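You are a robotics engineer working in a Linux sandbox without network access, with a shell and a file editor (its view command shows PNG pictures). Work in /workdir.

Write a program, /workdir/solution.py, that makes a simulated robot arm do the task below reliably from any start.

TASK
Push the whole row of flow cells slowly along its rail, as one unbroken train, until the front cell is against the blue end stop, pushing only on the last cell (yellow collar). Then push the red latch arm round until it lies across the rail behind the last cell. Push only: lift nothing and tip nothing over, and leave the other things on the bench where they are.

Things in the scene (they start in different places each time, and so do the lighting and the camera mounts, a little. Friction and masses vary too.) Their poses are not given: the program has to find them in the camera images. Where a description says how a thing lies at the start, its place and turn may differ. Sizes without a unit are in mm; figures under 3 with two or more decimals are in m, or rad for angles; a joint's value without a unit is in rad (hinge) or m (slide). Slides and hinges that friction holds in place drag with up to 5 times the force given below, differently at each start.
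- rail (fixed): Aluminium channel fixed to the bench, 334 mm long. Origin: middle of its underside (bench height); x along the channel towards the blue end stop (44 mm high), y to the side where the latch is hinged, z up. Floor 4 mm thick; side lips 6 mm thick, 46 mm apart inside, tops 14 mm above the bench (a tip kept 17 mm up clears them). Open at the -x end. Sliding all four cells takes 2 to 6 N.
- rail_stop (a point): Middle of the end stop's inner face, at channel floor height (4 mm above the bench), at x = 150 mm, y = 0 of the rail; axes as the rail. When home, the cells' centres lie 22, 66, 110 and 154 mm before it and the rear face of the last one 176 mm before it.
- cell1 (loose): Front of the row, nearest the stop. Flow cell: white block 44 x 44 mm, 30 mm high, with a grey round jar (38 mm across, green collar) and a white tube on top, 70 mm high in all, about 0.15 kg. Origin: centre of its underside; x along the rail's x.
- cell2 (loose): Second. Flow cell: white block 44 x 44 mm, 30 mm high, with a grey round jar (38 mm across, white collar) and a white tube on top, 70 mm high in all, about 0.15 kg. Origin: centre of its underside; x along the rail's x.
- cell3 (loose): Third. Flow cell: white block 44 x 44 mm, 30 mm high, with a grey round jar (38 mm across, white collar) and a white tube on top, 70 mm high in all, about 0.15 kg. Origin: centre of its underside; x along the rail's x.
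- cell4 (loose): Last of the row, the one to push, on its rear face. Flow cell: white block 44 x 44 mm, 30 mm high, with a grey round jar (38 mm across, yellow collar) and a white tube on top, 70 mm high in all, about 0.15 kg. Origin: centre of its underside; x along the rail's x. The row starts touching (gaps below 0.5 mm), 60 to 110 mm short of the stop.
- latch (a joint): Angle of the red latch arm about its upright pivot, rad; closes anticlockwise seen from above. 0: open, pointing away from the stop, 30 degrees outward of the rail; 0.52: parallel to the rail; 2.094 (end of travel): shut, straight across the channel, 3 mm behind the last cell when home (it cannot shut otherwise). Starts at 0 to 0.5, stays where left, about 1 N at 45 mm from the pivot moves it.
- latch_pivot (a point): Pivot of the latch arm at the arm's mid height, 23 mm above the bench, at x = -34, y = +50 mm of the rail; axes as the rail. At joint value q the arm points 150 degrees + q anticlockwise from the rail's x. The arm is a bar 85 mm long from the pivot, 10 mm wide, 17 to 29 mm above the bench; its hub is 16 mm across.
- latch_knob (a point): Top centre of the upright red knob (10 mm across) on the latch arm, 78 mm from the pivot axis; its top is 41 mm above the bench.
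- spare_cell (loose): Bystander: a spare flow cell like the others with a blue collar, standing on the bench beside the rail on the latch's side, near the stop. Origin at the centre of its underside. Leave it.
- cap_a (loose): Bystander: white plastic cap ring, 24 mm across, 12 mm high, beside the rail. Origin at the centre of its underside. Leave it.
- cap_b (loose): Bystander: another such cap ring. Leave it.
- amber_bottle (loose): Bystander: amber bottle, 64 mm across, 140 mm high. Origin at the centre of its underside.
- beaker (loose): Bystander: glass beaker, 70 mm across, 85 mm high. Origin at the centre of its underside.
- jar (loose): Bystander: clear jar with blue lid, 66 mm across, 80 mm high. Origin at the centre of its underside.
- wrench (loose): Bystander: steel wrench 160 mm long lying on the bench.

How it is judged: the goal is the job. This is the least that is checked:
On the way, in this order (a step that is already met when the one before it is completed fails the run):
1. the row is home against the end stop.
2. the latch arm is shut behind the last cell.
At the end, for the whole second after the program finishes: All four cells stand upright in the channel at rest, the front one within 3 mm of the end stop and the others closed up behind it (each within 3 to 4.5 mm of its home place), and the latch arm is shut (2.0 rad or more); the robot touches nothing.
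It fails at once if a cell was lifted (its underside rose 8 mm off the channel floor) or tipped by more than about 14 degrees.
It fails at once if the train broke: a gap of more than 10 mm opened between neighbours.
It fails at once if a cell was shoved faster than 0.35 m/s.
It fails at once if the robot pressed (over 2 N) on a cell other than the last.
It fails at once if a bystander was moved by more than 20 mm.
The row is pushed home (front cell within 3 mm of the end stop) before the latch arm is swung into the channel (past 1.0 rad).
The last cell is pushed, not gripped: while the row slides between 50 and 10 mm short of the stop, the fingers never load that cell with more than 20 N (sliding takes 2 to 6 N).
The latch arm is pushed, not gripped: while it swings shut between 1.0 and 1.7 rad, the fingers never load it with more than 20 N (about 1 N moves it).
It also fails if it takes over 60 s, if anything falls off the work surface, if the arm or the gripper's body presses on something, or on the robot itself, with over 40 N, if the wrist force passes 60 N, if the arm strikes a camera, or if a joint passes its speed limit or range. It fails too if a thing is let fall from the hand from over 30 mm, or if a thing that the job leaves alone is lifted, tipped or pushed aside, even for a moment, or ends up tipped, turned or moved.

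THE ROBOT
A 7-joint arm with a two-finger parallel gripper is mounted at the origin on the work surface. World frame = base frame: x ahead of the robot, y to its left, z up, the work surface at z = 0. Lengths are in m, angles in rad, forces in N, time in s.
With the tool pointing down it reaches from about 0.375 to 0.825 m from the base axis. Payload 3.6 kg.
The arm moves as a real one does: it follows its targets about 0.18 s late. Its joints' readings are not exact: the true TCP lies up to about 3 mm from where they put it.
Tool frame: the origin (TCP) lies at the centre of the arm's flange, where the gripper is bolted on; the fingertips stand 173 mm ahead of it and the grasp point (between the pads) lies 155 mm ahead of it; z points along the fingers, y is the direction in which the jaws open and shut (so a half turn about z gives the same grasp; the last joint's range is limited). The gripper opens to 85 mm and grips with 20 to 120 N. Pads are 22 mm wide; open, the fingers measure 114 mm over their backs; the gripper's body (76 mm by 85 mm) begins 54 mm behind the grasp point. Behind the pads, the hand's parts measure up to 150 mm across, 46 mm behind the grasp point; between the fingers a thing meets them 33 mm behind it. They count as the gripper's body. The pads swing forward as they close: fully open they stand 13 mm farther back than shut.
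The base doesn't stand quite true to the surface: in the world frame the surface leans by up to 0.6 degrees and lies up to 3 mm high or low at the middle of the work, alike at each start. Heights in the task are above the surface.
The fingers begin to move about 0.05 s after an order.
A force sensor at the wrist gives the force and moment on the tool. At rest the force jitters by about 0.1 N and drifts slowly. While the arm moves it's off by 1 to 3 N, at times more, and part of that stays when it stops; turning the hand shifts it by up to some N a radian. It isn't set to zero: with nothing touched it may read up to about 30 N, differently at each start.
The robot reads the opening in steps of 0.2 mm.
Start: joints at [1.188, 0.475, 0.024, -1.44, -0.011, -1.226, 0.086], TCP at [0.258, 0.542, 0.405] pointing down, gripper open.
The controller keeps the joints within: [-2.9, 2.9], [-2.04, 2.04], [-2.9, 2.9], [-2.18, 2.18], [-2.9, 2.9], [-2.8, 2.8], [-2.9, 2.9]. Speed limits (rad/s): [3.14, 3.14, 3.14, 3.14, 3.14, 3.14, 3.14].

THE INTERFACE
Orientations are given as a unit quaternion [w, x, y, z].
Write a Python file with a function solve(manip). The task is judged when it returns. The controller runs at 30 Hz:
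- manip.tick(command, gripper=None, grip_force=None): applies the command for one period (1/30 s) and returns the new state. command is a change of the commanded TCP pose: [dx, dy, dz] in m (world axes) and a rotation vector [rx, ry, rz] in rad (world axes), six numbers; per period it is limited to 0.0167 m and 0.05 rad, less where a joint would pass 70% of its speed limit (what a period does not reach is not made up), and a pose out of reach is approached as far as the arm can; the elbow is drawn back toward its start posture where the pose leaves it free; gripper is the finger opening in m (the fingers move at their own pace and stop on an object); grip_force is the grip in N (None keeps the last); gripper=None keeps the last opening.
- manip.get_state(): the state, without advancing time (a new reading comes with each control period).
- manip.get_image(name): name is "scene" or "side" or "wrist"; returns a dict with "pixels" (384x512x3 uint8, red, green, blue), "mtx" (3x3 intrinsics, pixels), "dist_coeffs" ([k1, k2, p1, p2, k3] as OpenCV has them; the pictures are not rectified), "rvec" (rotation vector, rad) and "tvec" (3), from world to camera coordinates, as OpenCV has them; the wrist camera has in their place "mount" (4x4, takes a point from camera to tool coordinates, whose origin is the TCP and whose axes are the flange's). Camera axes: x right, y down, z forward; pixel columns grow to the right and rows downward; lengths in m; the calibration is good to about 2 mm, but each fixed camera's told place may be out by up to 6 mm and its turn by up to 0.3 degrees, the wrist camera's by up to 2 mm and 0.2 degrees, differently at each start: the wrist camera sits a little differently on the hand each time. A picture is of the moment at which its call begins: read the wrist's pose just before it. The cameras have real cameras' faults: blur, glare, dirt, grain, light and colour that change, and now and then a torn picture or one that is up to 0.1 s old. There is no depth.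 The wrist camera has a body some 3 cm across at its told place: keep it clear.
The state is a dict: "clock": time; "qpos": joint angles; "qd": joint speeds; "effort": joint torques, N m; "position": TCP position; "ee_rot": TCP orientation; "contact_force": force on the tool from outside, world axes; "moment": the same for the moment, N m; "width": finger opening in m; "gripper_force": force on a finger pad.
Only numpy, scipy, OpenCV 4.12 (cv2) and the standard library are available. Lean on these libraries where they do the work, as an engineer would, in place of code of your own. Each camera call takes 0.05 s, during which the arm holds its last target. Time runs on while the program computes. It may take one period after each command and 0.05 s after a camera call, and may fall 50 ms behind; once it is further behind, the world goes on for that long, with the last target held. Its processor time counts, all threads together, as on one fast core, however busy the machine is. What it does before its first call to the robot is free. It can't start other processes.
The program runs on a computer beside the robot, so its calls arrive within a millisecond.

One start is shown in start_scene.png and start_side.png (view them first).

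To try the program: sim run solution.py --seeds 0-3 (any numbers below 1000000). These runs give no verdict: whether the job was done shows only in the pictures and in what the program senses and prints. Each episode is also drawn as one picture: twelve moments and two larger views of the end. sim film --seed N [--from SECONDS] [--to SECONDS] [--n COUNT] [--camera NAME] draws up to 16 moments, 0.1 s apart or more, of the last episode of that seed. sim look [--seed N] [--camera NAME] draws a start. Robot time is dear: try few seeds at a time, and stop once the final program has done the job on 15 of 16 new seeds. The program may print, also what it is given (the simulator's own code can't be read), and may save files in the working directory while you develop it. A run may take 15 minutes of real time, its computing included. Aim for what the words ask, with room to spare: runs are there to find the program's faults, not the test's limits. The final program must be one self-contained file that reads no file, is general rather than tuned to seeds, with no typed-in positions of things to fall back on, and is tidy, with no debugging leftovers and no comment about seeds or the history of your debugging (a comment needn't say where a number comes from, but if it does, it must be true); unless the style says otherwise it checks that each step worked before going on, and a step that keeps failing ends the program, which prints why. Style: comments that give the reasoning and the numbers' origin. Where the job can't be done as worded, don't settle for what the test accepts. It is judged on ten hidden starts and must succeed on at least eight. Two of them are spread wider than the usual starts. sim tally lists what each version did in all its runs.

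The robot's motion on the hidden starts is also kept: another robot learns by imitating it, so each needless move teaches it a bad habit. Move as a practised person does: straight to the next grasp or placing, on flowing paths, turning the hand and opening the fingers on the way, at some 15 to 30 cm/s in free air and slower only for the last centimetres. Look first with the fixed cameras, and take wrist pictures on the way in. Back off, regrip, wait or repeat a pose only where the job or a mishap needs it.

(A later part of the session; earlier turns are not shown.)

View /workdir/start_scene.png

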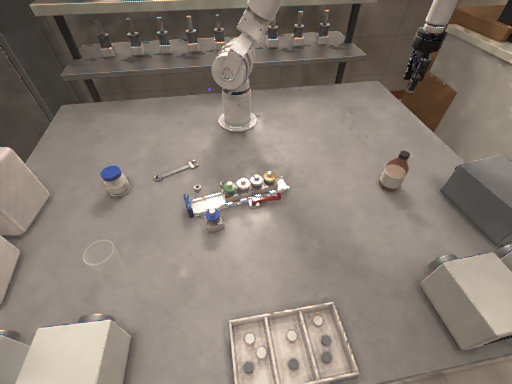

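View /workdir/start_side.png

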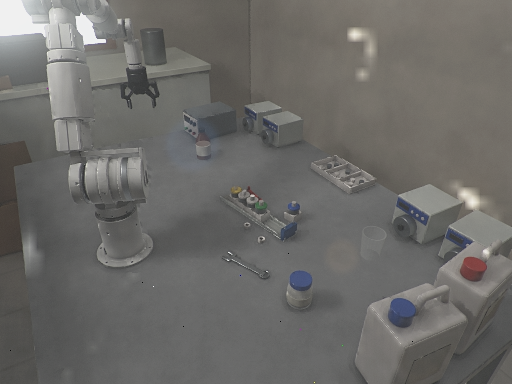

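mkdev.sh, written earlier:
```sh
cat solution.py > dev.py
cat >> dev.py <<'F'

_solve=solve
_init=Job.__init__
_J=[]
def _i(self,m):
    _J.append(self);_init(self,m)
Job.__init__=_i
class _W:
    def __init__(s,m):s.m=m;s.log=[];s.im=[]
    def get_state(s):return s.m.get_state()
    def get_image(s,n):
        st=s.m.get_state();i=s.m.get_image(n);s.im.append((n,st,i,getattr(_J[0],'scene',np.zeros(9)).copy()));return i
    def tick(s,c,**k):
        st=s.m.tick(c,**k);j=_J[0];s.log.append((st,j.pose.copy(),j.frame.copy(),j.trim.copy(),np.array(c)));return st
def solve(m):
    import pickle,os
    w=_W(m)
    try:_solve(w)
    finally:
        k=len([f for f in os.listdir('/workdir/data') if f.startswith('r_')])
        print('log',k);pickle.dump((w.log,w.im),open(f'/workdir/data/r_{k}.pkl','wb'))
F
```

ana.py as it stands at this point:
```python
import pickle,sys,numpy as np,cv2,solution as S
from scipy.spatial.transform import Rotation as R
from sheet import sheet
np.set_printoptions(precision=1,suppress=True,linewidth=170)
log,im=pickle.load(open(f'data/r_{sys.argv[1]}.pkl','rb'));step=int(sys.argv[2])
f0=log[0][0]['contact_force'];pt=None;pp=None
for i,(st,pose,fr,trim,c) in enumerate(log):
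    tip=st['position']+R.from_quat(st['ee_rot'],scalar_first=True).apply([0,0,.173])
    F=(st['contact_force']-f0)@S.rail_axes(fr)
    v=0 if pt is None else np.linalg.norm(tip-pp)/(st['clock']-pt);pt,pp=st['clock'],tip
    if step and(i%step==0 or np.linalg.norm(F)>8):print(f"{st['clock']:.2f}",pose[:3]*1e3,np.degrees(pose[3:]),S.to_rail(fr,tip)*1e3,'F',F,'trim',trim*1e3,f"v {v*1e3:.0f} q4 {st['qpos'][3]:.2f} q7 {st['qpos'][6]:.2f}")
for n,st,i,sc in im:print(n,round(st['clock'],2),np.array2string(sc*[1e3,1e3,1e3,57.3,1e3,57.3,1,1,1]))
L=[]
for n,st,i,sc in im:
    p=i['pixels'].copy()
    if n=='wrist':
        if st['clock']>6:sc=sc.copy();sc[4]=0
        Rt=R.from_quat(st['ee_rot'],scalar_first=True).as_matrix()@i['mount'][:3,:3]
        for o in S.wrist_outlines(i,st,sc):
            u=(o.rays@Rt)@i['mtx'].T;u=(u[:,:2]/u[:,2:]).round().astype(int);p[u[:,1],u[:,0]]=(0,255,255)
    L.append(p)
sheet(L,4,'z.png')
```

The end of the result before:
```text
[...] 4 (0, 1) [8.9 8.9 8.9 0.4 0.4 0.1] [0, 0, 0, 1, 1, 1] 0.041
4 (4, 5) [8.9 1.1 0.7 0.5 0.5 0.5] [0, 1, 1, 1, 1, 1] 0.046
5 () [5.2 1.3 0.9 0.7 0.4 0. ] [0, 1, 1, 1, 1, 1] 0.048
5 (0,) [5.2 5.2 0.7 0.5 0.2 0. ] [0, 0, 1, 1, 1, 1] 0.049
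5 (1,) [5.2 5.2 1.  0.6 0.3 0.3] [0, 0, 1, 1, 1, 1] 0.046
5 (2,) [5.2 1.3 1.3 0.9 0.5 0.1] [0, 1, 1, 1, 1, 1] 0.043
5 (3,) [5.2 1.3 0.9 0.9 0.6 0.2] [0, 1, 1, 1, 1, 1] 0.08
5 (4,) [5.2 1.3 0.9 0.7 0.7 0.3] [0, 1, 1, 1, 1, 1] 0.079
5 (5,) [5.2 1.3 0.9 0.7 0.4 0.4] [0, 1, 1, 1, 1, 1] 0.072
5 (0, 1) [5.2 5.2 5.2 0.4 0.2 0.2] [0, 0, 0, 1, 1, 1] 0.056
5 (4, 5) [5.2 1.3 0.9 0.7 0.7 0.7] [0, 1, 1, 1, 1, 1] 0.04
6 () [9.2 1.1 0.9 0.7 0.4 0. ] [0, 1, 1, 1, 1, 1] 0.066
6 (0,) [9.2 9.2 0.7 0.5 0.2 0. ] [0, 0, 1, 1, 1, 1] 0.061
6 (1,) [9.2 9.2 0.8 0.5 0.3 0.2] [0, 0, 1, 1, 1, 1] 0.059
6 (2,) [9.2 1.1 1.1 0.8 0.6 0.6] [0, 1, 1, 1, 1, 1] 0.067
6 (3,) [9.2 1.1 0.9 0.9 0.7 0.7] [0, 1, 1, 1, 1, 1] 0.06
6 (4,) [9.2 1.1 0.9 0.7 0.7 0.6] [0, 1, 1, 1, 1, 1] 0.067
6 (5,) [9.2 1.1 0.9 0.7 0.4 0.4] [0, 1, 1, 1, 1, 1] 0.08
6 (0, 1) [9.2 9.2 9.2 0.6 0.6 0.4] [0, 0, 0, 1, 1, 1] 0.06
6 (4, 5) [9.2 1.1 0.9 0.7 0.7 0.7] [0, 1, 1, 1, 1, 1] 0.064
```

```bash
cd /workdir; sim run solution.py --seeds 100-107
```

```text
seed 100: ran (12.78 s)
  peaks (forces smoothed over 0.04 s; joint_speed as a share of its limit): {'wrist_N': 12.43, 'joint_speed': 0.27}
  printed:
    seen: row 0.1 mm from home, latch at 2.09 rad
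    done: the row is home and the latch is shut
seed 101: ran (13.22 s)
  peaks (forces smoothed over 0.04 s; joint_speed as a share of its limit): {'wrist_N': 13.46, 'joint_speed': 0.31}
  printed:
    seen: row -0.7 mm from home, latch at 2.09 rad
    done: the row is home and the latch is shut
seed 102: ran (14.17 s)
  peaks (forces smoothed over 0.04 s; joint_speed as a share of its limit): {'wrist_N': 14.88, 'joint_speed': 0.3}
  printed:
    seen: row 1.1 mm from home, latch at 0.60 rad
    seen: row -0.1 mm from home, latch at 2.09 rad
    done: the row is home and the latch is shut
seed 103: ran (14.17 s)
  peaks (forces smoothed over 0.04 s; joint_speed as a share of its limit): {'wrist_N': 15.27, 'joint_speed': 0.27}
  printed:
    seen: row -0.5 mm from home, latch at 0.37 rad
    seen: row -0.6 mm from home, latch at 2.09 rad
    done: the row is home and the latch is shut
seed 104: ran (15.53 s)
  peaks (forces smoothed over 0.04 s; joint_speed as a share of its limit): {'wrist_N': 19.2, 'joint_speed': 0.29}
  printed:
    seen: row 0.0 mm from home, latch at 0.30 rad
    seen: row -0.5 mm from home, latch at 2.10 rad
    done: the row is home and the latch is shut
seed 105: ran (14.4 s, 0.05 s of it while the program computed)
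  peaks (forces smoothed over 0.04 s; joint_speed as a share of its limit): {'wrist_N': 16.48, 'joint_speed': 0.32}
  printed:
    seen: row 0.2 mm from home, latch at 0.54 rad
    seen: row -0.1 mm from home, latch at 2.09 rad
    done: the row is home and the latch is shut
seed 106: ran (14.03 s)
  peaks (forces smoothed over 0.04 s; joint_speed as a share of its limit): {'wrist_N': 16.04, 'joint_speed': 0.28}
  printed:
    seen: row 0.1 mm from home, latch at 0.98 rad
    seen: row -0.3 mm from home, latch at 2.09 rad
    done: the row is home and the latch is shut
seed 107: ran (14.33 s)
  peaks (forces smoothed over 0.04 s; joint_speed as a share of its limit): {'wrist_N': 16.18, 'joint_speed': 0.29}
  printed:
    seen: row -0.2 mm from home, latch at 0.36 rad
    seen: row -0.4 mm from home, latch at 2.09 rad
    done: the row is home and the latch is shut
seed 100 drawn, picture: /workdir/pics/film_23_100.png
seed 101 drawn, picture: /workdir/pics/film_23_101.png
seed 102 drawn, picture: /workdir/pics/film_23_102.png
seed 103 drawn, picture: /workdir/pics/film_23_103.png
seed 104 drawn, picture: /workdir/pics/film_23_104.png
seed 105 drawn, picture: /workdir/pics/film_23_105.png
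seed 106 drawn, picture: /workdir/pics/film_23_106.png
seed 107 drawn, picture: /workdir/pics/film_23_107.png
8 run
```

```bash
cd /workdir; sh mkdev.sh; sim run dev.py --seeds 104,106 --film; sed -i 's/S.wrist_outlines(i,st,sc):/S.wrist_outlines(i,st,sc).values():/' ana.py; for k in 7 8; do python3 ana.py $k 1 | awk '($1>7.2 && $1<10.2) || /wrist/' | cut -c1-150; done
```

```text
seed 104: ran (15.53 s)
  peaks (forces smoothed over 0.04 s; joint_speed as a share of its limit): {'wrist_N': 19.15, 'joint_speed': 0.29}
  printed:
    seen: row -0.0 mm from home, latch at 0.30 rad
    seen: row -0.4 mm from home, latch at 2.09 rad
    done: the row is home and the latch is shut
    log 8
seed 106: ran (14.03 s)
  peaks (forces smoothed over 0.04 s; joint_speed as a share of its limit): {'wrist_N': 15.98, 'joint_speed': 0.24}
  printed:
    seen: row 0.0 mm from home, latch at 0.99 rad
    seen: row -0.3 mm from home, latch at 2.09 rad
    done: the row is home and the latch is shut
    log 7
seed 104 drawn, picture: /workdir/pics/film_25_104.png
seed 106 drawn, picture: /workdir/pics/film_25_106.png
2 run
7.23 [-89.3  95.5  54.2] [0.3 0. ] [-84.6  76.4  67.1] F [-0.1  0.6  0.5] trim [-0.6 -0.5 -1.9] v 160 q4 -1.40 q7 1.68
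7.27 [-89.7  96.7  51. ] [0.1 0. ] [-84.9  81.   65.9] F [-0.1  0.6  0.4] trim [-0.6 -0.5 -1.9] v 142 q4 -1.39 q7 1.67
7.30 [-89.9  97.2  47.4] [0. 0.] [-84.6  85.   64.4] F [-0.1  0.6  0.8] trim [-0.6 -0.5 -1.9] v 128 q4 -1.38 q7 1.67
7.33 [-89.9  97.1  43. ] [0. 0.] [-83.5  88.3  62.5] F [2.5 0.7 0.8] trim [-0.6 -0.5 -1.9] v 118 q4 -1.37 q7 1.67
7.37 [-90.1  96.9  38.6] [0. 0.] [-83.9  90.8  60.1] F [1.8 0.8 1.9] trim [-0.6 -0.5 -1.9] v 106 q4 -1.36 q7 1.66
7.40 [-90.4  96.5  34.6] [0. 0.] [-85.4  92.4  57. ] F [0.5 1.  1.1] trim [-0.6 -0.5 -1.9] v 115 q4 -1.36 q7 1.66
7.43 [-91.   95.8  31. ] [0. 0.] [-86.7  93.5  53.3] F [-0.1  0.9  1. ] trim [-0.6 -0.5 -1.9] v 123 q4 -1.35 q7 1.66
7.47 [-91.7  94.7  27.7] [0. 0.] [-87.5  94.3  49.2] F [0.8 1.  0.5] trim [-0.6 -0.5 -1.9] v 126 q4 -1.35 q7 1.66
7.50 [-92.7  93.4  25.3] [0. 0.] [-88.2  94.8  45.1] F [0.2 0.6 0.2] trim [-0.6 -0.5 -1.9] v 125 q4 -1.35 q7 1.66
7.53 [-93.8  91.8  23.9] [0. 0.] [-89.   95.6  41.5] F [0.4 0.4 0.1] trim [-0.6 -0.5 -1.9] v 113 q4 -1.35 q7 1.66
7.57 [-95.1  90.1  23.1] [0. 0.] [-89.8  96.6  38.4] F [0.9 1.3 0.2] trim [-0.5 -0.4 -2. ] v 103 q4 -1.35 q7 1.66
7.60 [-95.9  89.   23. ] [0. 0.] [-90.6  96.3  35.2] F [0.7 0.4 0.4] trim [-0.5 -0.4 -2.1] v 99 q4 -1.36 q7 1.66
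7.63 [-97.5  86.4  23. ] [0. 0.] [-91.3  95.2  32.2] F [0.7 0.1 0. ] trim [-0.5 -0.4 -2.3] v 97 q4 -1.36 q7 1.66
7.67 [-98.9  83.7  23. ] [0. 0.] [-91.6  93.9  29.7] F [1.  0.5 0.2] trim [-0.5 -0.4 -2.5] v 86 q4 -1.37 q7 1.66
7.70 [-100.3   81.    23. ] [0. 0.] [-92.2  92.4  27.8] F [0.7 0.4 0.5] trim [-0.5 -0.3 -2.7] v 76 q4 -1.37 q7 1.66
7.73 [-101.5   78.2   23. ] [0. 0.] [-93.2  90.6  25.9] F [1.  1.1 1.1] trim [-0.5 -0.2 -3. ] v 81 q4 -1.38 q7 1.67
7.77 [-102.6   75.3   23. ] [0. 0.] [-94.5  88.3  23.5] F [1.2 1.2 0.4] trim [-0.5 -0.2 -3.1] v 108 q4 -1.39 q7 1.67
7.80 [-103.6   72.5   23. ] [0. 0.] [-95.8  85.7  21.5] F [2.4 1.8 9.4] trim [-0.4 -0.1 -3.2] v 106 q4 -1.39 q7 1.67
7.83 [-104.5   69.5   23. ] [0. 0.] [-96.1  84.6  21.6] F [ 5.   4.6 10.9] trim [-0.3 -0.  -3.1] v 33 q4 -1.40 q7 1.67
7.87 [-105.3   66.6   23. ] [0. 0.] [-96.9  82.5  21.7] F [4.4 2.4 9.2] trim [-0.2  0.1 -3. ] v 68 q4 -1.41 q7 1.67
7.90 [-105.9   63.6   23. ] [0. 0.] [-97.5  80.1  21.6] F [ 3.9  2.8 11.2] trim [-0.3  0.3 -2.9] v 74 q4 -1.42 q7 1.67
7.93 [-106.4   60.6   23. ] [0. 0.] [-98.1  77.7  21.6] F [ 3.8  2.6 10.1] trim [-0.3  0.6 -2.8] v 75 q4 -1.43 q7 1.68
7.97 [-106.8   57.6   23. ] [0. 0.] [-98.6  75.1  21.7] F [ 4.2  3.4 10. ] trim [-0.4  0.8 -2.7] v 80 q4 -1.44 q7 1.68
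8.00 [-107.    54.5   23. ] [0. 0.] [-99.   72.4  21.8] F [4.5 3.5 9. ] trim [-0.5  1.2 -2.6] v 82 q4 -1.44 q7 1.68
8.03 [-107.1   51.5   23. ] [0. 0.] [-99.3  69.6  21.8] F [4.4 3.9 8.9] trim [-0.6  1.5 -2.5] v 86 q4 -1.45 q7 1.68
8.07 [-107.1   48.4   23. ] [0. 0.] [-99.5  66.6  21.8] F [6.5 4.1 8.4] trim [-0.7  1.9 -2.4] v 89 q4 -1.46 q7 1.68
8.10 [-107.    45.4   23. ] [0. 0.] [-99.6  63.6  21.9] F [8.3 4.4 7.8] trim [-0.8  2.3 -2.4] v 90 q4 -1.47 q7 1.68
8.13 [-106.8   42.3   23. ] [0. 0.] [-99.5  60.6  21.9] F [8.8 5.4 7. ] trim [-0.9  2.8 -2.3] v 91 q4 -1.48 q7 1.68
8.17 [-106.4   39.3   23. ] [0. 0.] [-99.3  57.6  22. ] F [10.5  5.   6.5] trim [-1.   3.2 -2.2] v 91 q4 -1.49 q7 1.68
8.20 [-105.9   36.3   23. ] [0. 0.] [-99.   54.5  22. ] F [12.1  5.8  4.9] trim [-1.1  3.7 -2.2] v 92 q4 -1.50 q7 1.68
8.23 [-105.2   33.3   23. ] [0. 0.] [-98.6  51.5  22. ] F [12.9  6.3  4.1] trim [-1.2  4.3 -2.1] v 91 q4 -1.51 q7 1.68
8.27 [-104.5   30.4   23. ] [0. 0.] [-98.2  49.   22.1] F [14.2  9.5  1.6] trim [-1.3  4.9 -2. ] v 77 q4 -1.52 q7 1.68
8.30 [-104.5   30.8   23. ] [0. 0.] [-98.1  46.1  22.2] F [15.1 10.   1.7] trim [-1.4  5.5 -2. ] v 87 q4 -1.53 q7 1.68
8.33 [-104.7   31.9   23. ] [0. 0.] [-98.7  42.5  22.1] F [9.5 5.7 3.9] trim [-1.6  6.  -1.9] v 109 q4 -1.54 q7 1.69
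8.37 [-105.    33.8   23. ] [0. 0.] [-100.3   39.5   22. ] F [7.6 6.  3.4] trim [-1.7  6.  -1.8] v 102 q4 -1.55 q7 1.69
8.40 [-105.5   36.5   23. ] [0. 0.] [-101.4   37.5   22. ] F [7.6 5.3 2.8] trim [-1.8  6.  -1.8] v 68 q4 -1.56 q7 1.69
8.43 [-105.9   39.2   23. ] [0. 0.] [-102.    36.3   22. ] F [6.7 5.1 2.3] trim [-2.   6.  -1.7] v 41 q4 -1.56 q7 1.69
8.47 [-106.2   41.2   23. ] [0. 0.] [-102.4   35.9   22. ] F [6.7 4.7 2.3] trim [-2.3  6.  -1.7] v 17 q4 -1.56 q7 1.69
8.50 [-106.4   42.3   23. ] [0. 0.] [-102.7   35.9   22. ] F [7.  5.  2.6] trim [-2.7  6.  -1.6] v 10 q4 -1.56 q7 1.69
8.53 [-106.6   43.    23.4] [0. 0.] [-103.   36.   22.] F [6.4 3.6 1.7] trim [-2.9  6.  -1.5] v 9 q4 -1.56 q7 1.69
8.57 [-106.8   43.5   24.8] [0. 0.] [-103.9   36.1   22.2] F [ 4.4  1.9 -0.2] trim [-3.1  6.  -1.5] v 27 q4 -1.56 q7 1.69
8.60 [-107.1   44.    27.1] [0. 0.] [-107.    36.2   22.3] F [4.5 0.8 0.3] trim [-3.2  6.  -1.4] v 94 q4 -1.56 q7 1.69
8.63 [-107.5   44.4   30.1] [0. 0.] [-110.7   36.4   22.4] F [ 0.7  0.8 -1.4] trim [-3.   5.9 -1.4] v 111 q4 -1.56 q7 1.69
8.67 [-108.    44.8   33.9] [0. 0.] [-113.3   36.7   23.2] F [ 0.2 -0.2  0.1] trim [-2.8  5.6 -1.3] v 81 q4 -1.55 q7 1.69
8.70 [-108.5   45.2   38.5] [0. 0.] [-115.6   37.3   24.1] F [0.  0.4 0.2] trim [-2.5  5.1 -1.3] v 76 q4 -1.55 q7 1.70
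8.73 [-109.1   45.5   43.8] [0. 0.] [-117.6   37.8   25. ] F [ 1.   0.5 -0.3] trim [-2.1  4.5 -1.4] v 69 q4 -1.55 q7 1.70
8.77 [-109.7   45.7   49.3] [0. 0.] [-118.8   38.2   26.5] F [-0.9  0.3 -0.4] trim [-2.1  4.5 -1.4] v 57 q4 -1.54 q7 1.70
8.80 [-110.3   45.9   54.9] [0. 0.] [-118.1   38.8   29.1] F [ 1.2 -0.1 -0.7] trim [-2.1  4.5 -1.4] v 82 q4 -1.54 q7 1.70
8.83 [-110.9   46.    60.6] [0. 0.] [-117.4   39.6   32.7] F [ 0.9  0.2 -0.5] trim [-2.1  4.5 -1.4] v 115 q4 -1.53 q7 1.70
8.87 [-111.5   46.1   66.4] [0. 0.] [-116.6   40.5   37.2] F [ 0.5  0.5 -0.3] trim [-2.1  4.5 -1.4] v 138 q4 -1.53 q7 1.70
8.90 [-112.2   46.2   72.4] [0. 0.] [-115.8   41.4   42.2] F [ 0.4 -0.2 -0.4] trim [-2.1  4.5 -1.4] v 155 q4 -1.53 q7 1.70
8.93 [-112.8   46.3   78.4] [0. 0.] [-114.9   42.2   47.6] F [ 0.4  0.  -0.6] trim [-2.1  4.5 -1.4] v 165 q4 -1.52 q7 1.70
8.97 [-113.4   46.3   83.8] [0. 0.] [-113.9   42.8   53.2] F [-0.4  0.2 -0.2] trim [-2.1  4.5 -1.4] v 172 q4 -1.52 q7 1.70
9.00 [-113.9   46.4   88.4] [0. 0.] [-113.1   43.3   58.9] F [ 2.1 -0.   0.2] trim [-2.1  4.5 -1.4] v 174 q4 -1.51 q7 1.70
9.03 [-114.3   46.4   92.3] [0. 0.] [-113.7   43.6   64.6] F [ 1.1 -0.4  0.6] trim [-2.1  4.5 -1.4] v 171 q4 -1.51 q7 1.71
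9.07 [-114.6   46.4   95.3] [0. 0.] [-114.6   43.9   70. ] F [0.9 0.5 0.5] trim [-2.1  4.5 -1.4] v 167 q4 -1.50 q7 1.71
9.10 [-114.8   46.4   97.5] [0. 0.] [-115.3   44.1   75.3] F [0.8 0.3 0.4] trim [-2.1  4.5 -1.4] v 159 q4 -1.50 q7 1.71
9.13 [-114.9   46.4   98.5] [0. 0.] [-115.8   44.3   80.1] F [0.8 0.7 0.6] trim [-2.1  4.5 -1.4] v 147 q4 -1.50 q7 1.71
9.17 [-115.    46.4   99.5] [0. 0.] [-116.2   44.4   84.5] F [0.5 0.4 0.8] trim [-2.   4.3 -1.3] v 131 q4 -1.49 q7 1.71
9.20 [-115.1   46.4  100. ] [0. 0.] [-116.4   44.6   88.2] F [0.6 0.6 1. ] trim [-1.9  4.2 -1.2] v 113 q4 -1.49 q7 1.71
9.23 [-115.1   46.4  100. ] [0. 0.] [-116.7   44.7   91.3] F [0.8 0.2 1.1] trim [-1.8  4.  -1. ] v 92 q4 -1.49 q7 1.71
9.27 [-115.1   46.4  100. ] [0. 0.] [-116.9   44.7   93.7] F [0.5 0.1 0.7] trim [-1.7  3.8 -0.8] v 73 q4 -1.48 q7 1.71
9.30 [-115.1   46.4  100. ] [0. 0.] [-117.1   44.7   95.6] F [ 0.4 -0.2  1.1] trim [-1.6  3.7 -0.6] v 56 q4 -1.48 q7 1.71
9.33 [-115.1   46.4  100. ] [0. 0.] [-117.3   44.7   97. ] F [0.4 0.1 0.2] trim [-1.4  3.5 -0.4] v 42 q4 -1.48 q7 1.71
9.37 [-115.1   46.4  100. ] [0. 0.] [-117.4   44.8   98. ] F [0.8 0.1 0.7] trim [-1.3  3.4 -0.3] v 31 q4 -1.48 q7 1.71
9.45 [-114.5   46.4   97.6] [0. 0.] [-117.5   44.9   99.6] F [0.9 0.5 0.4] trim [-1.2  3.2 -0.2] v 19 q4 -1.48 q7 1.71
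9.48 [-113.9   46.4   95.4] [0. 0.] [-117.4   45.    99.9] F [1.2 0.4 0.6] trim [-1.1  3.1 -0.2] v 11 q4 -1.48 q7 1.71
9.52 [-113.1   46.4   92.4] [0. 0.] [-117.4   45.1  100. ] F [1.3 0.5 0.6] trim [-1.1  2.9 -0.1] v 4 q4 -1.48 q7 1.71
9.55 [-112.3   46.4   88.6] [0. 0.] [-117.7   45.    99.9] F [ 0.6 -0.1  0.1] trim [-1.   2.7 -0.1] v 10 q4 -1.48 q7 1.71
9.58 [-111.3   46.5   84. ] [0. 0.] [-118.    45.3   99.9] F [ 0.6 -0.2  0.1] trim [-0.9  2.6 -0.1] v 10 q4 -1.48 q7 1.71
9.62 [-110.2   46.5   78.7] [0. 0.] [-118.    45.8   99.8] F [ 0.7 -0.   0.9] trim [-0.8  2.4 -0.2] v 18 q4 -1.48 q7 1.71
9.65 [-109.2   46.5   72.5] [0. 0.] [-118.    46.8   98.9] F [0.9 0.5 1.6] trim [-0.8  2.4 -0.2] v 40 q4 -1.48 q7 1.71
9.68 [-108.3   46.5   65.9] [0. 0.] [-118.    47.9   96.3] F [0.5 0.7 1. ] trim [-0.8  2.4 -0.2] v 84 q4 -1.48 q7 1.71
9.72 [-107.7   46.5   59.8] [0. 0.] [-117.9   48.7   92.4] F [0.7 0.3 1. ] trim [-0.8  2.4 -0.2] v 120 q4 -1.48 q7 1.71
9.75 [-107.3   46.5   54.2] [0. 0.] [-117.6   48.7   87.5] F [-0.3  0.6  0.6] trim [-0.8  2.4 -0.2] v 147 q4 -1.49 q7 1.71
9.78 [-107.1   46.5   48.9] [0. 0.] [-117.2   48.2   81.9] F [-0.1 -0.4  0.6] trim [-0.8  2.4 -0.2] v 168 q4 -1.49 q7 1.71
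9.82 [-107.1   46.5   44.1] [0. 0.] [-116.7   47.8   76. ] F [-0.2  0.4  0.3] trim [-0.8  2.4 -0.2] v 178 q4 -1.50 q7 1.71
9.85 [-107.1   46.3   39.6] [0. 0.] [-116.    47.4   70.2] F [ 0.2  0.5 -0.4] trim [-0.8  2.4 -0.2] v 178 q4 -1.50 q7 1.71
9.88 [-107.    45.8   35.5] [0. 0.] [-115.1   47.2   64.6] F [ 1.1 -0.3 -0. ] trim [-0.8  2.4 -0.2] v 171 q4 -1.51 q7 1.70
9.92 [-106.9   45.    31.8] [0. 0.] [-114.1   47.1   59.2] F [1.1 1.  0.4] trim [-0.8  2.4 -0.2] v 163 q4 -1.51 q7 1.70
9.95 [-106.8   43.8   28.4] [0. 0.] [-113.1   47.    54. ] F [1.5 0.8 0.1] trim [-0.8  2.4 -0.2] v 159 q4 -1.51 q7 1.70
9.98 [-106.6   42.2   25.8] [0. 0.] [-111.9   46.7   49. ] F [0.7 0.2 0.2] trim [-0.8  2.4 -0.2] v 154 q4 -1.52 q7 1.70
10.02 [-106.4   40.4   24.1] [0. 0.] [-110.6   46.1   44.4] F [ 0.7  0.8 -0.2] trim [-0.8  2.4 -0.2] v 146 q4 -1.52 q7 1.70
10.05 [-106.1   38.3   23.2] [0. 0.] [-109.2   45.2   40.1] F [ 0.6  0.5 -0.4] trim [-0.8  2.4 -0.2] v 137 q4 -1.53 q7 1.70
10.08 [-105.9   36.5   23. ] [0. 0.] [-107.7   44.2   36.4] F [ 0.7  0.8 -0. ] trim [-0.8  2.2 -0.4] v 126 q4 -1.53 q7 1.70
10.12 [-105.3   33.5   23. ] [0. 0.] [-106.1   42.9   33.2] F [3.1 1.2 0.3] trim [-0.7  2.2 -0.6] v 112 q4 -1.54 q7 1.70
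10.15 [-104.5   30.5   23. ] [0. 0.] [-105.9   41.3   30.7] F [0.7 0.3 0.2] trim [-0.6  2.2 -0.8] v 90 q4 -1.54 q7 1.70
10.18 [-103.6   27.6   23. ] [0. 0.] [-106.4   39.6   28.7] F [0.3 0.3 0.2] trim [-0.5  2.2 -1.1] v 79 q4 -1.55 q7 1.70
wrist 2.27 [584.6 -96.6   0.  -92.8  60.   14.3   0.    0.    0. ]
wrist 2.45 [584.6 -96.6   0.  -92.8  60.   14.3   0.    0.    0. ]
wrist 2.63 [584.4 -95.8   1.9 -91.   63.3  12.6   0.1   0.   -0.6]
wrist 2.82 [583.4 -94.5   3.6 -92.   62.7  13.5   0.   -0.2  -0.7]
wrist 3.0 [583.5 -94.6   3.6 -92.   62.7  13.5  -0.   -0.2  -0.7]
wrist 3.18 [583.6 -94.7   3.5 -92.   62.8  13.5  -0.   -0.2  -0.8]
wrist 9.37 [583.6 -94.8   3.7 -92.1   0.   13.6  -0.1  -0.1  -0.8]
wrist 12.68 [583.6 -94.8   3.7 -92.1   0.   56.5  -0.1  -0.1  -0.8]
7.23 [-41.7   0.   20.1] [15.  0.] [-32.8  -0.2  19.8] F [-3.1  1.  -1.5] trim [-0.7 -1.5 -1.7] v 11 q4 -1.67 q7 2.23
7.27 [-42.9   0.   20.9] [15.  0.] [-33.   -0.8  19.8] F [-1.7 -0.  -1.5] trim [-0.8 -1.7 -1.7] v 19 q4 -1.67 q7 2.24
7.30 [-44.2   0.   22.8] [15.  0.] [-33.2  -1.1  20.1] F [ 0.4 -1.1 -0.1] trim [-0.8 -1.8 -1.7] v 14 q4 -1.67 q7 2.24
7.33 [-45.4   0.   25.6] [15.  0.] [-33.7  -0.8  20.7] F [ 0.1 -0.6  0.1] trim [-0.7 -1.8 -1.7] v 23 q4 -1.67 q7 2.24
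7.37 [-46.6   0.   29.2] [15.  0.] [-34.5  -0.3  21.1] F [-0.1 -0.1 -0.5] trim [-0.5 -1.6 -1.8] v 32 q4 -1.67 q7 2.25
7.40 [-47.8   0.   33.6] [15.  0.] [-35.3   0.1  21.8] F [ 0.2 -0.2 -0.1] trim [-0.4 -1.3 -1.8] v 31 q4 -1.66 q7 2.25
7.43 [-48.8   0.   37.9] [15.  0.] [-35.9   0.3  22.7] F [-0.1  0.  -0.8] trim [-0.2 -0.9 -1.9] v 36 q4 -1.66 q7 2.25
7.47 [-49.5   0.1  41.5] [15.  0.] [-36.4   0.7  24.5] F [ 0.2 -0.3 -0.7] trim [-0.2 -0.9 -1.9] v 57 q4 -1.66 q7 2.25
7.50 [-50.3   0.8  44.7] [14.9  0. ] [-37.    1.3  27.1] F [ 1.6  0.7 -0.1] trim [-0.2 -0.9 -1.9] v 82 q4 -1.65 q7 2.25
7.53 [-51.3   2.3  47.6] [14.7  0. ] [-38.5   1.6  30.2] F [1.  0.4 0.5] trim [-0.2 -0.9 -1.9] v 104 q4 -1.65 q7 2.26
7.57 [-52.5   4.6  50.5] [14.3  0. ] [-40.9   1.6  33.4] F [ 0.1 -0.1 -0.1] trim [-0.2 -0.9 -1.9] v 120 q4 -1.64 q7 2.26
7.60 [-53.8   8.   53.3] [13.9  0. ] [-43.4   1.7  36.7] F [0.7 0.3 0.2] trim [-0.2 -0.9 -1.9] v 123 q4 -1.64 q7 2.26
7.63 [-55.4  12.4  55.8] [13.2  0. ] [-46.    2.   39.9] F [ 0.7 -0.   0.1] trim [-0.2 -0.9 -1.9] v 126 q4 -1.64 q7 2.26
7.67 [-57.2  17.7  58.1] [12.5  0. ] [-49.1   2.6  43.1] F [ 0.5 -0.2 -0.2] trim [-0.2 -0.9 -1.9] v 133 q4 -1.63 q7 2.25
7.70 [-59.1  23.7  60.1] [11.6  0. ] [-52.6   3.8  46.2] F [1.9 0.2 0.3] trim [-0.2 -0.9 -1.9] v 146 q4 -1.62 q7 2.25
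7.73 [-60.9  29.9  61.6] [10.8  0. ] [-56.4   5.7  48.9] F [-1.7 -1.6  0.2] trim [-0.2 -0.9 -1.9] v 151 q4 -1.62 q7 2.25
7.77 [-62.7  36.1  62.8] [9.9 0. ] [-58.1   9.2  51.6] F [-0.7 -1.1 -0.3] trim [-0.2 -0.9 -1.9] v 142 q4 -1.61 q7 2.24
7.80 [-64.5  42.5  63.8] [9. 0.] [-59.1  13.6  54.1] F [-0.4 -1.   0.4] trim [-0.2 -0.9 -1.9] v 155 q4 -1.60 q7 2.23
7.83 [-66.2  48.9  64.6] [8.1 0. ] [-60.3  18.5  56.3] F [-0.2 -0.6  0.8] trim [-0.2 -0.9 -1.9] v 165 q4 -1.59 q7 2.22
7.87 [-67.9  55.3  65.2] [7.2 0. ] [-61.8  23.7  58.1] F [-0.1  0.2  0.3] trim [-0.2 -0.9 -1.9] v 172 q4 -1.57 q7 2.21
7.90 [-69.6  61.7  65.7] [6.2 0. ] [-63.3  29.2  59.7] F [-0.3  0.6 -0.1] trim [-0.2 -0.9 -1.9] v 179 q4 -1.56 q7 2.20
7.93 [-71.3  68.1  65.9] [5.3 0. ] [-65.   35.   61.4] F [-0.1  0.1 -0.4] trim [-0.2 -0.9 -1.9] v 186 q4 -1.55 q7 2.19
7.97 [-73.   74.5  65.8] [4.4 0. ] [-66.7  41.1  63.3] F [ 0.2 -0.7  0.4] trim [-0.2 -0.9 -1.9] v 199 q4 -1.54 q7 2.18
8.00 [-74.7  80.8  65.3] [3.5 0. ] [-68.5  47.5  65.3] F [ 0.5 -0.5  0.8] trim [-0.2 -0.9 -1.9] v 208 q4 -1.52 q7 2.16
8.03 [-76.3  86.9  64.4] [2.7 0. ] [-70.3  54.   66.9] F [0.1 0.1 1.6] trim [-0.2 -0.9 -1.9] v 209 q4 -1.51 q7 2.15
8.07 [-77.7  92.2  63. ] [1.9 0. ] [-72.   60.5  67.8] F [ 0.1 -0.3  1.3] trim [-0.2 -0.9 -1.9] v 201 q4 -1.50 q7 2.14
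8.10 [-78.9  96.6  61.2] [1.3 0. ] [-73.6  66.8  68.2] F [ 1.  -0.7  0.7] trim [-0.2 -0.9 -1.9] v 195 q4 -1.48 q7 2.13
8.13 [-79.8  99.9  59. ] [0.8 0. ] [-75.   73.   68.2] F [ 0.  -0.2  1.5] trim [-0.2 -0.9 -1.9] v 191 q4 -1.47 q7 2.12
8.17 [-80.4 102.5  56.5] [0.5 0. ] [-75.9  78.9  67.8] F [0.3 0.5 1.3] trim [-0.2 -0.9 -1.9] v 182 q4 -1.46 q7 2.11
8.20 [-80.9 104.2  53.7] [0.2 0. ] [-76.1  84.5  67. ] F [-0.5  0.7  1.2] trim [-0.2 -0.9 -1.9] v 168 q4 -1.45 q7 2.10
8.23 [-81.2 105.4  50.6] [0.1 0. ] [-75.6  89.6  65.8] F [-0.2 -0.2  1.4] trim [-0.2 -0.9 -1.9] v 159 q4 -1.44 q7 2.09
8.27 [-81.3 105.8  46.9] [0. 0.] [-74.3  94.6  64.2] F [1.2 0.4 0.7] trim [-0.2 -0.9 -1.9] v 161 q4 -1.43 q7 2.08
8.30 [-81.4 105.7  42.6] [0. 0.] [-73.4  98.6  62.3] F [2.  0.7 0.8] trim [-0.2 -0.9 -1.9] v 136 q4 -1.42 q7 2.07
8.33 [-81.6 105.5  38.3] [0. 0.] [-74.3 101.3  59.7] F [1.8 0.4 1. ] trim [-0.2 -0.9 -1.9] v 116 q4 -1.42 q7 2.07
8.37 [-82.  105.1  34.3] [0. 0.] [-76.5 102.8  56.2] F [-1.1 -0.2  0.2] trim [-0.2 -0.9 -1.9] v 129 q4 -1.41 q7 2.07
8.40 [-82.7 104.5  30.6] [0. 0.] [-78.1 103.6  52.4] F [-0.4 -0.4 -0. ] trim [-0.2 -0.9 -1.9] v 127 q4 -1.41 q7 2.06
8.43 [-83.6 103.5  27.5] [0. 0.] [-78.9 104.2  48.4] F [ 0.4  0.5 -0.1] trim [-0.2 -0.9 -1.9] v 125 q4 -1.41 q7 2.06
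8.47 [-84.8 102.4  25.2] [0. 0.] [-79.7 104.8  44.5] F [0.7 0.1 0. ] trim [-0.2 -0.9 -1.9] v 120 q4 -1.41 q7 2.06
8.50 [-86.2 101.   23.8] [0. 0.] [-80.7 105.6  41. ] F [ 1.2  0.1 -0.7] trim [-0.2 -0.9 -1.9] v 113 q4 -1.41 q7 2.06
8.53 [-87.8  99.5  23.1] [0. 0.] [-82.  106.1  37.7] F [-0.8  0.7  0.4] trim [-0.2 -0.9 -2. ] v 105 q4 -1.41 q7 2.06
8.57 [-88.6  98.7  23. ] [0. 0.] [-82.9 105.8  34.6] F [-0.3  0.6  0.3] trim [-0.3 -0.9 -2.1] v 98 q4 -1.42 q7 2.06
8.60 [-90.6  96.4  23. ] [0. 0.] [-83.4 104.9  31.7] F [ 0.7  0.3 -0.1] trim [-0.3 -0.9 -2.3] v 92 q4 -1.42 q7 2.06
8.63 [-92.5  94.   23. ] [0. 0.] [-84.1 103.8  29.3] F [0.2 0.1 0.1] trim [-0.4 -0.8 -2.5] v 82 q4 -1.42 q7 2.06
8.67 [-94.2  91.5  23. ] [0. 0.] [-85.1 102.5  27.5] F [0.4 0.2 0.2] trim [-0.4 -0.8 -2.7] v 74 q4 -1.42 q7 2.07
8.70 [-95.9  89.   23. ] [0. 0.] [-86.3 100.9  26.1] F [ 0.4 -0.1  0.1] trim [-0.5 -0.7 -2.9] v 74 q4 -1.43 q7 2.07
8.73 [-97.5  86.4  23. ] [0. 0.] [-87.8  99.   24.9] F [0.4 0.1 0.7] trim [-0.5 -0.7 -3.1] v 80 q4 -1.43 q7 2.07
8.77 [-98.9  83.7  23. ] [0. 0.] [-89.5  96.9  23.6] F [2.  1.5 2.2] trim [-0.5 -0.6 -3.2] v 89 q4 -1.44 q7 2.08
8.80 [-100.3   80.9   23. ] [0. 0.] [-90.4  95.3  22.8] F [ 1.3  0.  12.3] trim [-0.5 -0.6 -3.3] v 62 q4 -1.44 q7 2.08
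8.83 [-101.5   78.2   23. ] [0. 0.] [-91.1  93.7  22.5] F [ 1.4  1.  15.7] trim [-0.5 -0.5 -3.3] v 52 q4 -1.44 q7 2.08
8.87 [-102.6   75.3   23. ] [0. 0.] [-91.9  92.   22.5] F [ 2.2  1.6 16.6] trim [-0.5 -0.4 -3.2] v 55 q4 -1.45 q7 2.09
8.90 [-102.5   75.7   23. ] [0. 0.] [-92.6  90.3  22.5] F [ 3.4  3.  16.8] trim [-0.5 -0.1 -3.2] v 56 q4 -1.45 q7 2.09
8.93 [-101.9   76.7   23. ] [0. 0.] [-93.6  87.8  22.4] F [ 3.8  2.4 17.7] trim [-0.6  0.2 -3.2] v 83 q4 -1.46 q7 2.09
8.97 [-101.1   78.5   23. ] [0. 0.] [-94.6  84.8  22.4] F [ 3.3  1.8 17.3] trim [-0.6  0.6 -3.1] v 93 q4 -1.46 q7 2.10
9.00 [-99.9  80.9  23. ] [0. 0.] [-95.3  82.8  22.4] F [ 6.   0.6 18.6] trim [-0.7  1.  -3.1] v 65 q4 -1.47 q7 2.10
9.03 [-98.6  83.3  23. ] [0. 0.] [-95.6  81.8  22.4] F [ 6.5  1.2 18.6] trim [-0.7  1.4 -3. ] v 29 q4 -1.47 q7 2.10
9.07 [-97.8  85.1  23. ] [0. 0.] [-95.6  81.7  22.4] F [ 6.4  1.2 18.4] trim [-0.9  2.  -3. ] v 5 q4 -1.47 q7 2.10
9.10 [-97.2  86.1  23. ] [0. 0.] [-95.6  81.7  22.3] F [ 4.9  0.8 19.1] trim [-1.1  2.6 -2.9] v 2 q4 -1.47 q7 2.10
9.13 [-97.   86.7  23.4] [0. 0.] [-95.5  81.7  22.4] F [ 4.   0.6 18.8] trim [-1.2  3.1 -2.9] v 2 q4 -1.47 q7 2.10
9.17 [-96.9  87.2  24.8] [0. 0.] [-95.5  81.9  22.4] F [ 3.8 -1.6 18.1] trim [-1.3  3.6 -2.9] v 4 q4 -1.47 q7 2.10
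9.20 [-96.9  87.7  27. ] [0. 0.] [-95.5  81.9  22.6] F [ 4.  -2.2 15.6] trim [-1.3  3.9 -2.8] v 5 q4 -1.47 q7 2.10
9.23 [-97.   88.1  30. ] [0. 0.] [-95.5  81.9  22.7] F [ 3.9 -2.  12.6] trim [-1.2  4.1 -2.8] v 5 q4 -1.47 q7 2.10
9.27 [-97.2  88.4  33.8] [0. 0.] [-95.5  81.9  22.9] F [ 4.4 -1.6  8.8] trim [-0.9  4.2 -2.8] v 6 q4 -1.47 q7 2.10
9.30 [-97.5  88.7  38.4] [0. 0.] [-95.5  81.9  23.2] F [ 4.5 -1.1  3.8] trim [-0.7  4.3 -2.8] v 8 q4 -1.47 q7 2.10
9.33 [-97.9  89.   43.6] [0. 0.] [-95.4  81.8  23.6] F [ 4.7  0.7 -1.9] trim [-0.3  4.2 -2.8] v 12 q4 -1.46 q7 2.10
9.37 [-98.4  89.2  49.1] [0. 0.] [-95.4  81.7  24.2] F [ 5.3  0.3 -5.5] trim [-0.3  4.2 -2.8] v 19 q4 -1.46 q7 2.10
9.40 [-98.9  89.4  54.7] [0. 0.] [-95.5  81.5  25.9] F [ 6.3 -0.1 -6.6] trim [-0.3  4.2 -2.8] v 52 q4 -1.46 q7 2.10
9.43 [-99.4  89.5  60.5] [0. 0.] [-95.6  81.7  28.9] F [ 5.8 -0.8 -5.7] trim [-0.3  4.2 -2.8] v 90 q4 -1.45 q7 2.10
9.47 [-100.    89.6   66.3] [0. 0.] [-96.1  82.3  32.9] F [ 4.9  0.1 -4.1] trim [-0.3  4.2 -2.8] v 120 q4 -1.45 q7 2.10
9.50 [-100.6   89.7   72.3] [0. 0.] [-98.7  82.7  37.6] F [-2.1 -1.  -1.3] trim [-0.3  4.2 -2.8] v 164 q4 -1.44 q7 2.10
9.53 [-101.2   89.7   78.3] [0. 0.] [-102.3   82.9   43. ] F [-2.6 -1.7 -0.2] trim [-0.3  4.2 -2.8] v 195 q4 -1.44 q7 2.11
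9.57 [-101.7   89.8   83.7] [0. 0.] [-105.6   83.8   48.8] F [-0.4  0.  -0.4] trim [-0.3  4.2 -2.8] v 200 q4 -1.43 q7 2.11
9.60 [-102.2   89.8   88.3] [0. 0.] [-108.    83.7   54.7] F [ 0.1 -0.3  0.3] trim [-0.3  4.2 -2.8] v 193 q4 -1.43 q7 2.11
9.63 [-102.6   89.8   92.2] [0. 0.] [-110.1   83.3   60.5] F [0.5 0.2 0.3] trim [-0.3  4.2 -2.8] v 184 q4 -1.42 q7 2.11
9.67 [-102.9   89.8   95.3] [0. 0.] [-111.8   83.    66. ] F [-2.3 -0.3 -0. ] trim [-0.3  4.2 -2.8] v 173 q4 -1.42 q7 2.11
9.70 [-103.1   89.8   97.5] [0. 0.] [-112.1   83.3   71.3] F [-0.2 -0.   0.4] trim [-0.3  4.2 -2.8] v 159 q4 -1.41 q7 2.11
9.73 [-103.2   89.8   98.5] [0. 0.] [-111.6   83.9   76.3] F [0.3 0.1 0.6] trim [-0.3  4.2 -2.8] v 151 q4 -1.41 q7 2.11
9.77 [-103.3   89.8   99.5] [0. 0.] [-111.3   84.5   80.9] F [-0.1 -0.3  1. ] trim [-0.2  3.5 -2.4] v 139 q4 -1.41 q7 2.11
9.80 [-103.4   89.8  100. ] [0. 0.] [-110.9   85.    84.9] F [-0.2 -0.1  1.2] trim [-0.2  2.8 -2. ] v 123 q4 -1.40 q7 2.11
9.83 [-103.4   89.8  100. ] [0. 0.] [-110.5   85.5   88.3] F [0.  0.1 0.6] trim [-0.1  2.1 -1.7] v 103 q4 -1.40 q7 2.11
9.87 [-103.4   89.8  100. ] [0. 0.] [-110.1   85.9   91. ] F [0.3 0.4 0.4] trim [-0.   1.5 -1.3] v 85 q4 -1.40 q7 2.11
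9.90 [-103.4   89.8  100. ] [0. 0.] [-109.6   86.3   93.2] F [0.3 0.2 0.6] trim [ 0.   1.  -0.9] v 70 q4 -1.39 q7 2.11
9.93 [-103.4   89.8  100. ] [0. 0.] [-108.9   86.8   95. ] F [ 0.3 -0.1  0.5] trim [ 0.   0.5 -0.6] v 57 q4 -1.39 q7 2.11
9.97 [-103.4   89.8  100. ] [0. 0.] [-108.1   87.2   96.3] F [ 0.3 -0.5  0.5] trim [ 0.1  0.1 -0.3] v 49 q4 -1.39 q7 2.11
10.05 [-102.6   90.1   97.7] [0. 0.] [-106.    88.4   98.7] F [ 0.3 -0.4  0.1] trim [ 0.1 -0.3 -0.1] v 41 q4 -1.39 q7 2.11
10.08 [-101.8   90.4   95.5] [0. 0.] [-105.    88.9   99.2] F [ 0.2 -0.2  0.7] trim [ 0.1 -0.5  0. ] v 37 q4 -1.39 q7 2.11
10.12 [-100.9   90.8   92.6] [0. 0.] [-104.    89.5   99.5] F [ 0.4 -0.3  1.1] trim [ 0.1 -0.6  0.1] v 35 q4 -1.39 q7 2.11
10.15 [-99.7  91.2  88.9] [0. 0.] [-103.    90.    99.4] F [ 0.1 -0.3  0.5] trim [ 0.1 -0.7  0.1] v 35 q4 -1.39 q7 2.11
10.18 [-98.4  91.7  84.4] [0. 0.] [-101.9   90.6   99.4] F [-0.5 -0.4  0.1] trim [ 0.1 -0.6  0.1] v 36 q4 -1.39 q7 2.11
wrist 2.37 [ 540.5  -37.8    0.  -113.7  100.    14.3    0.     0.     0. ]
wrist 2.55 [ 540.5  -37.8    0.  -113.7  100.    14.3    0.     0.     0. ]
wrist 2.73 [ 536.1  -28.3    1.2 -113.5   92.1    4.1    0.    -0.4   -0.3]
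wrist 2.92 [ 536.4  -28.     1.6 -113.5   92.     4.     0.    -0.4   -0.4]
wrist 3.1 [ 536.7  -27.9    1.6 -113.4   91.9    3.9    0.    -0.3   -0.4]
wrist 3.28 [ 536.9  -27.9    1.8 -113.5   91.9    3.9    0.    -0.3   -0.4]
wrist 9.97 [ 537.1  -27.7    2.2 -113.6    0.     4.     0.    -0.3   -0.5]
wrist 14.18 [ 537.1  -27.7    2.2 -113.6   -0.    17.     0.    -0.3   -0.5]
```

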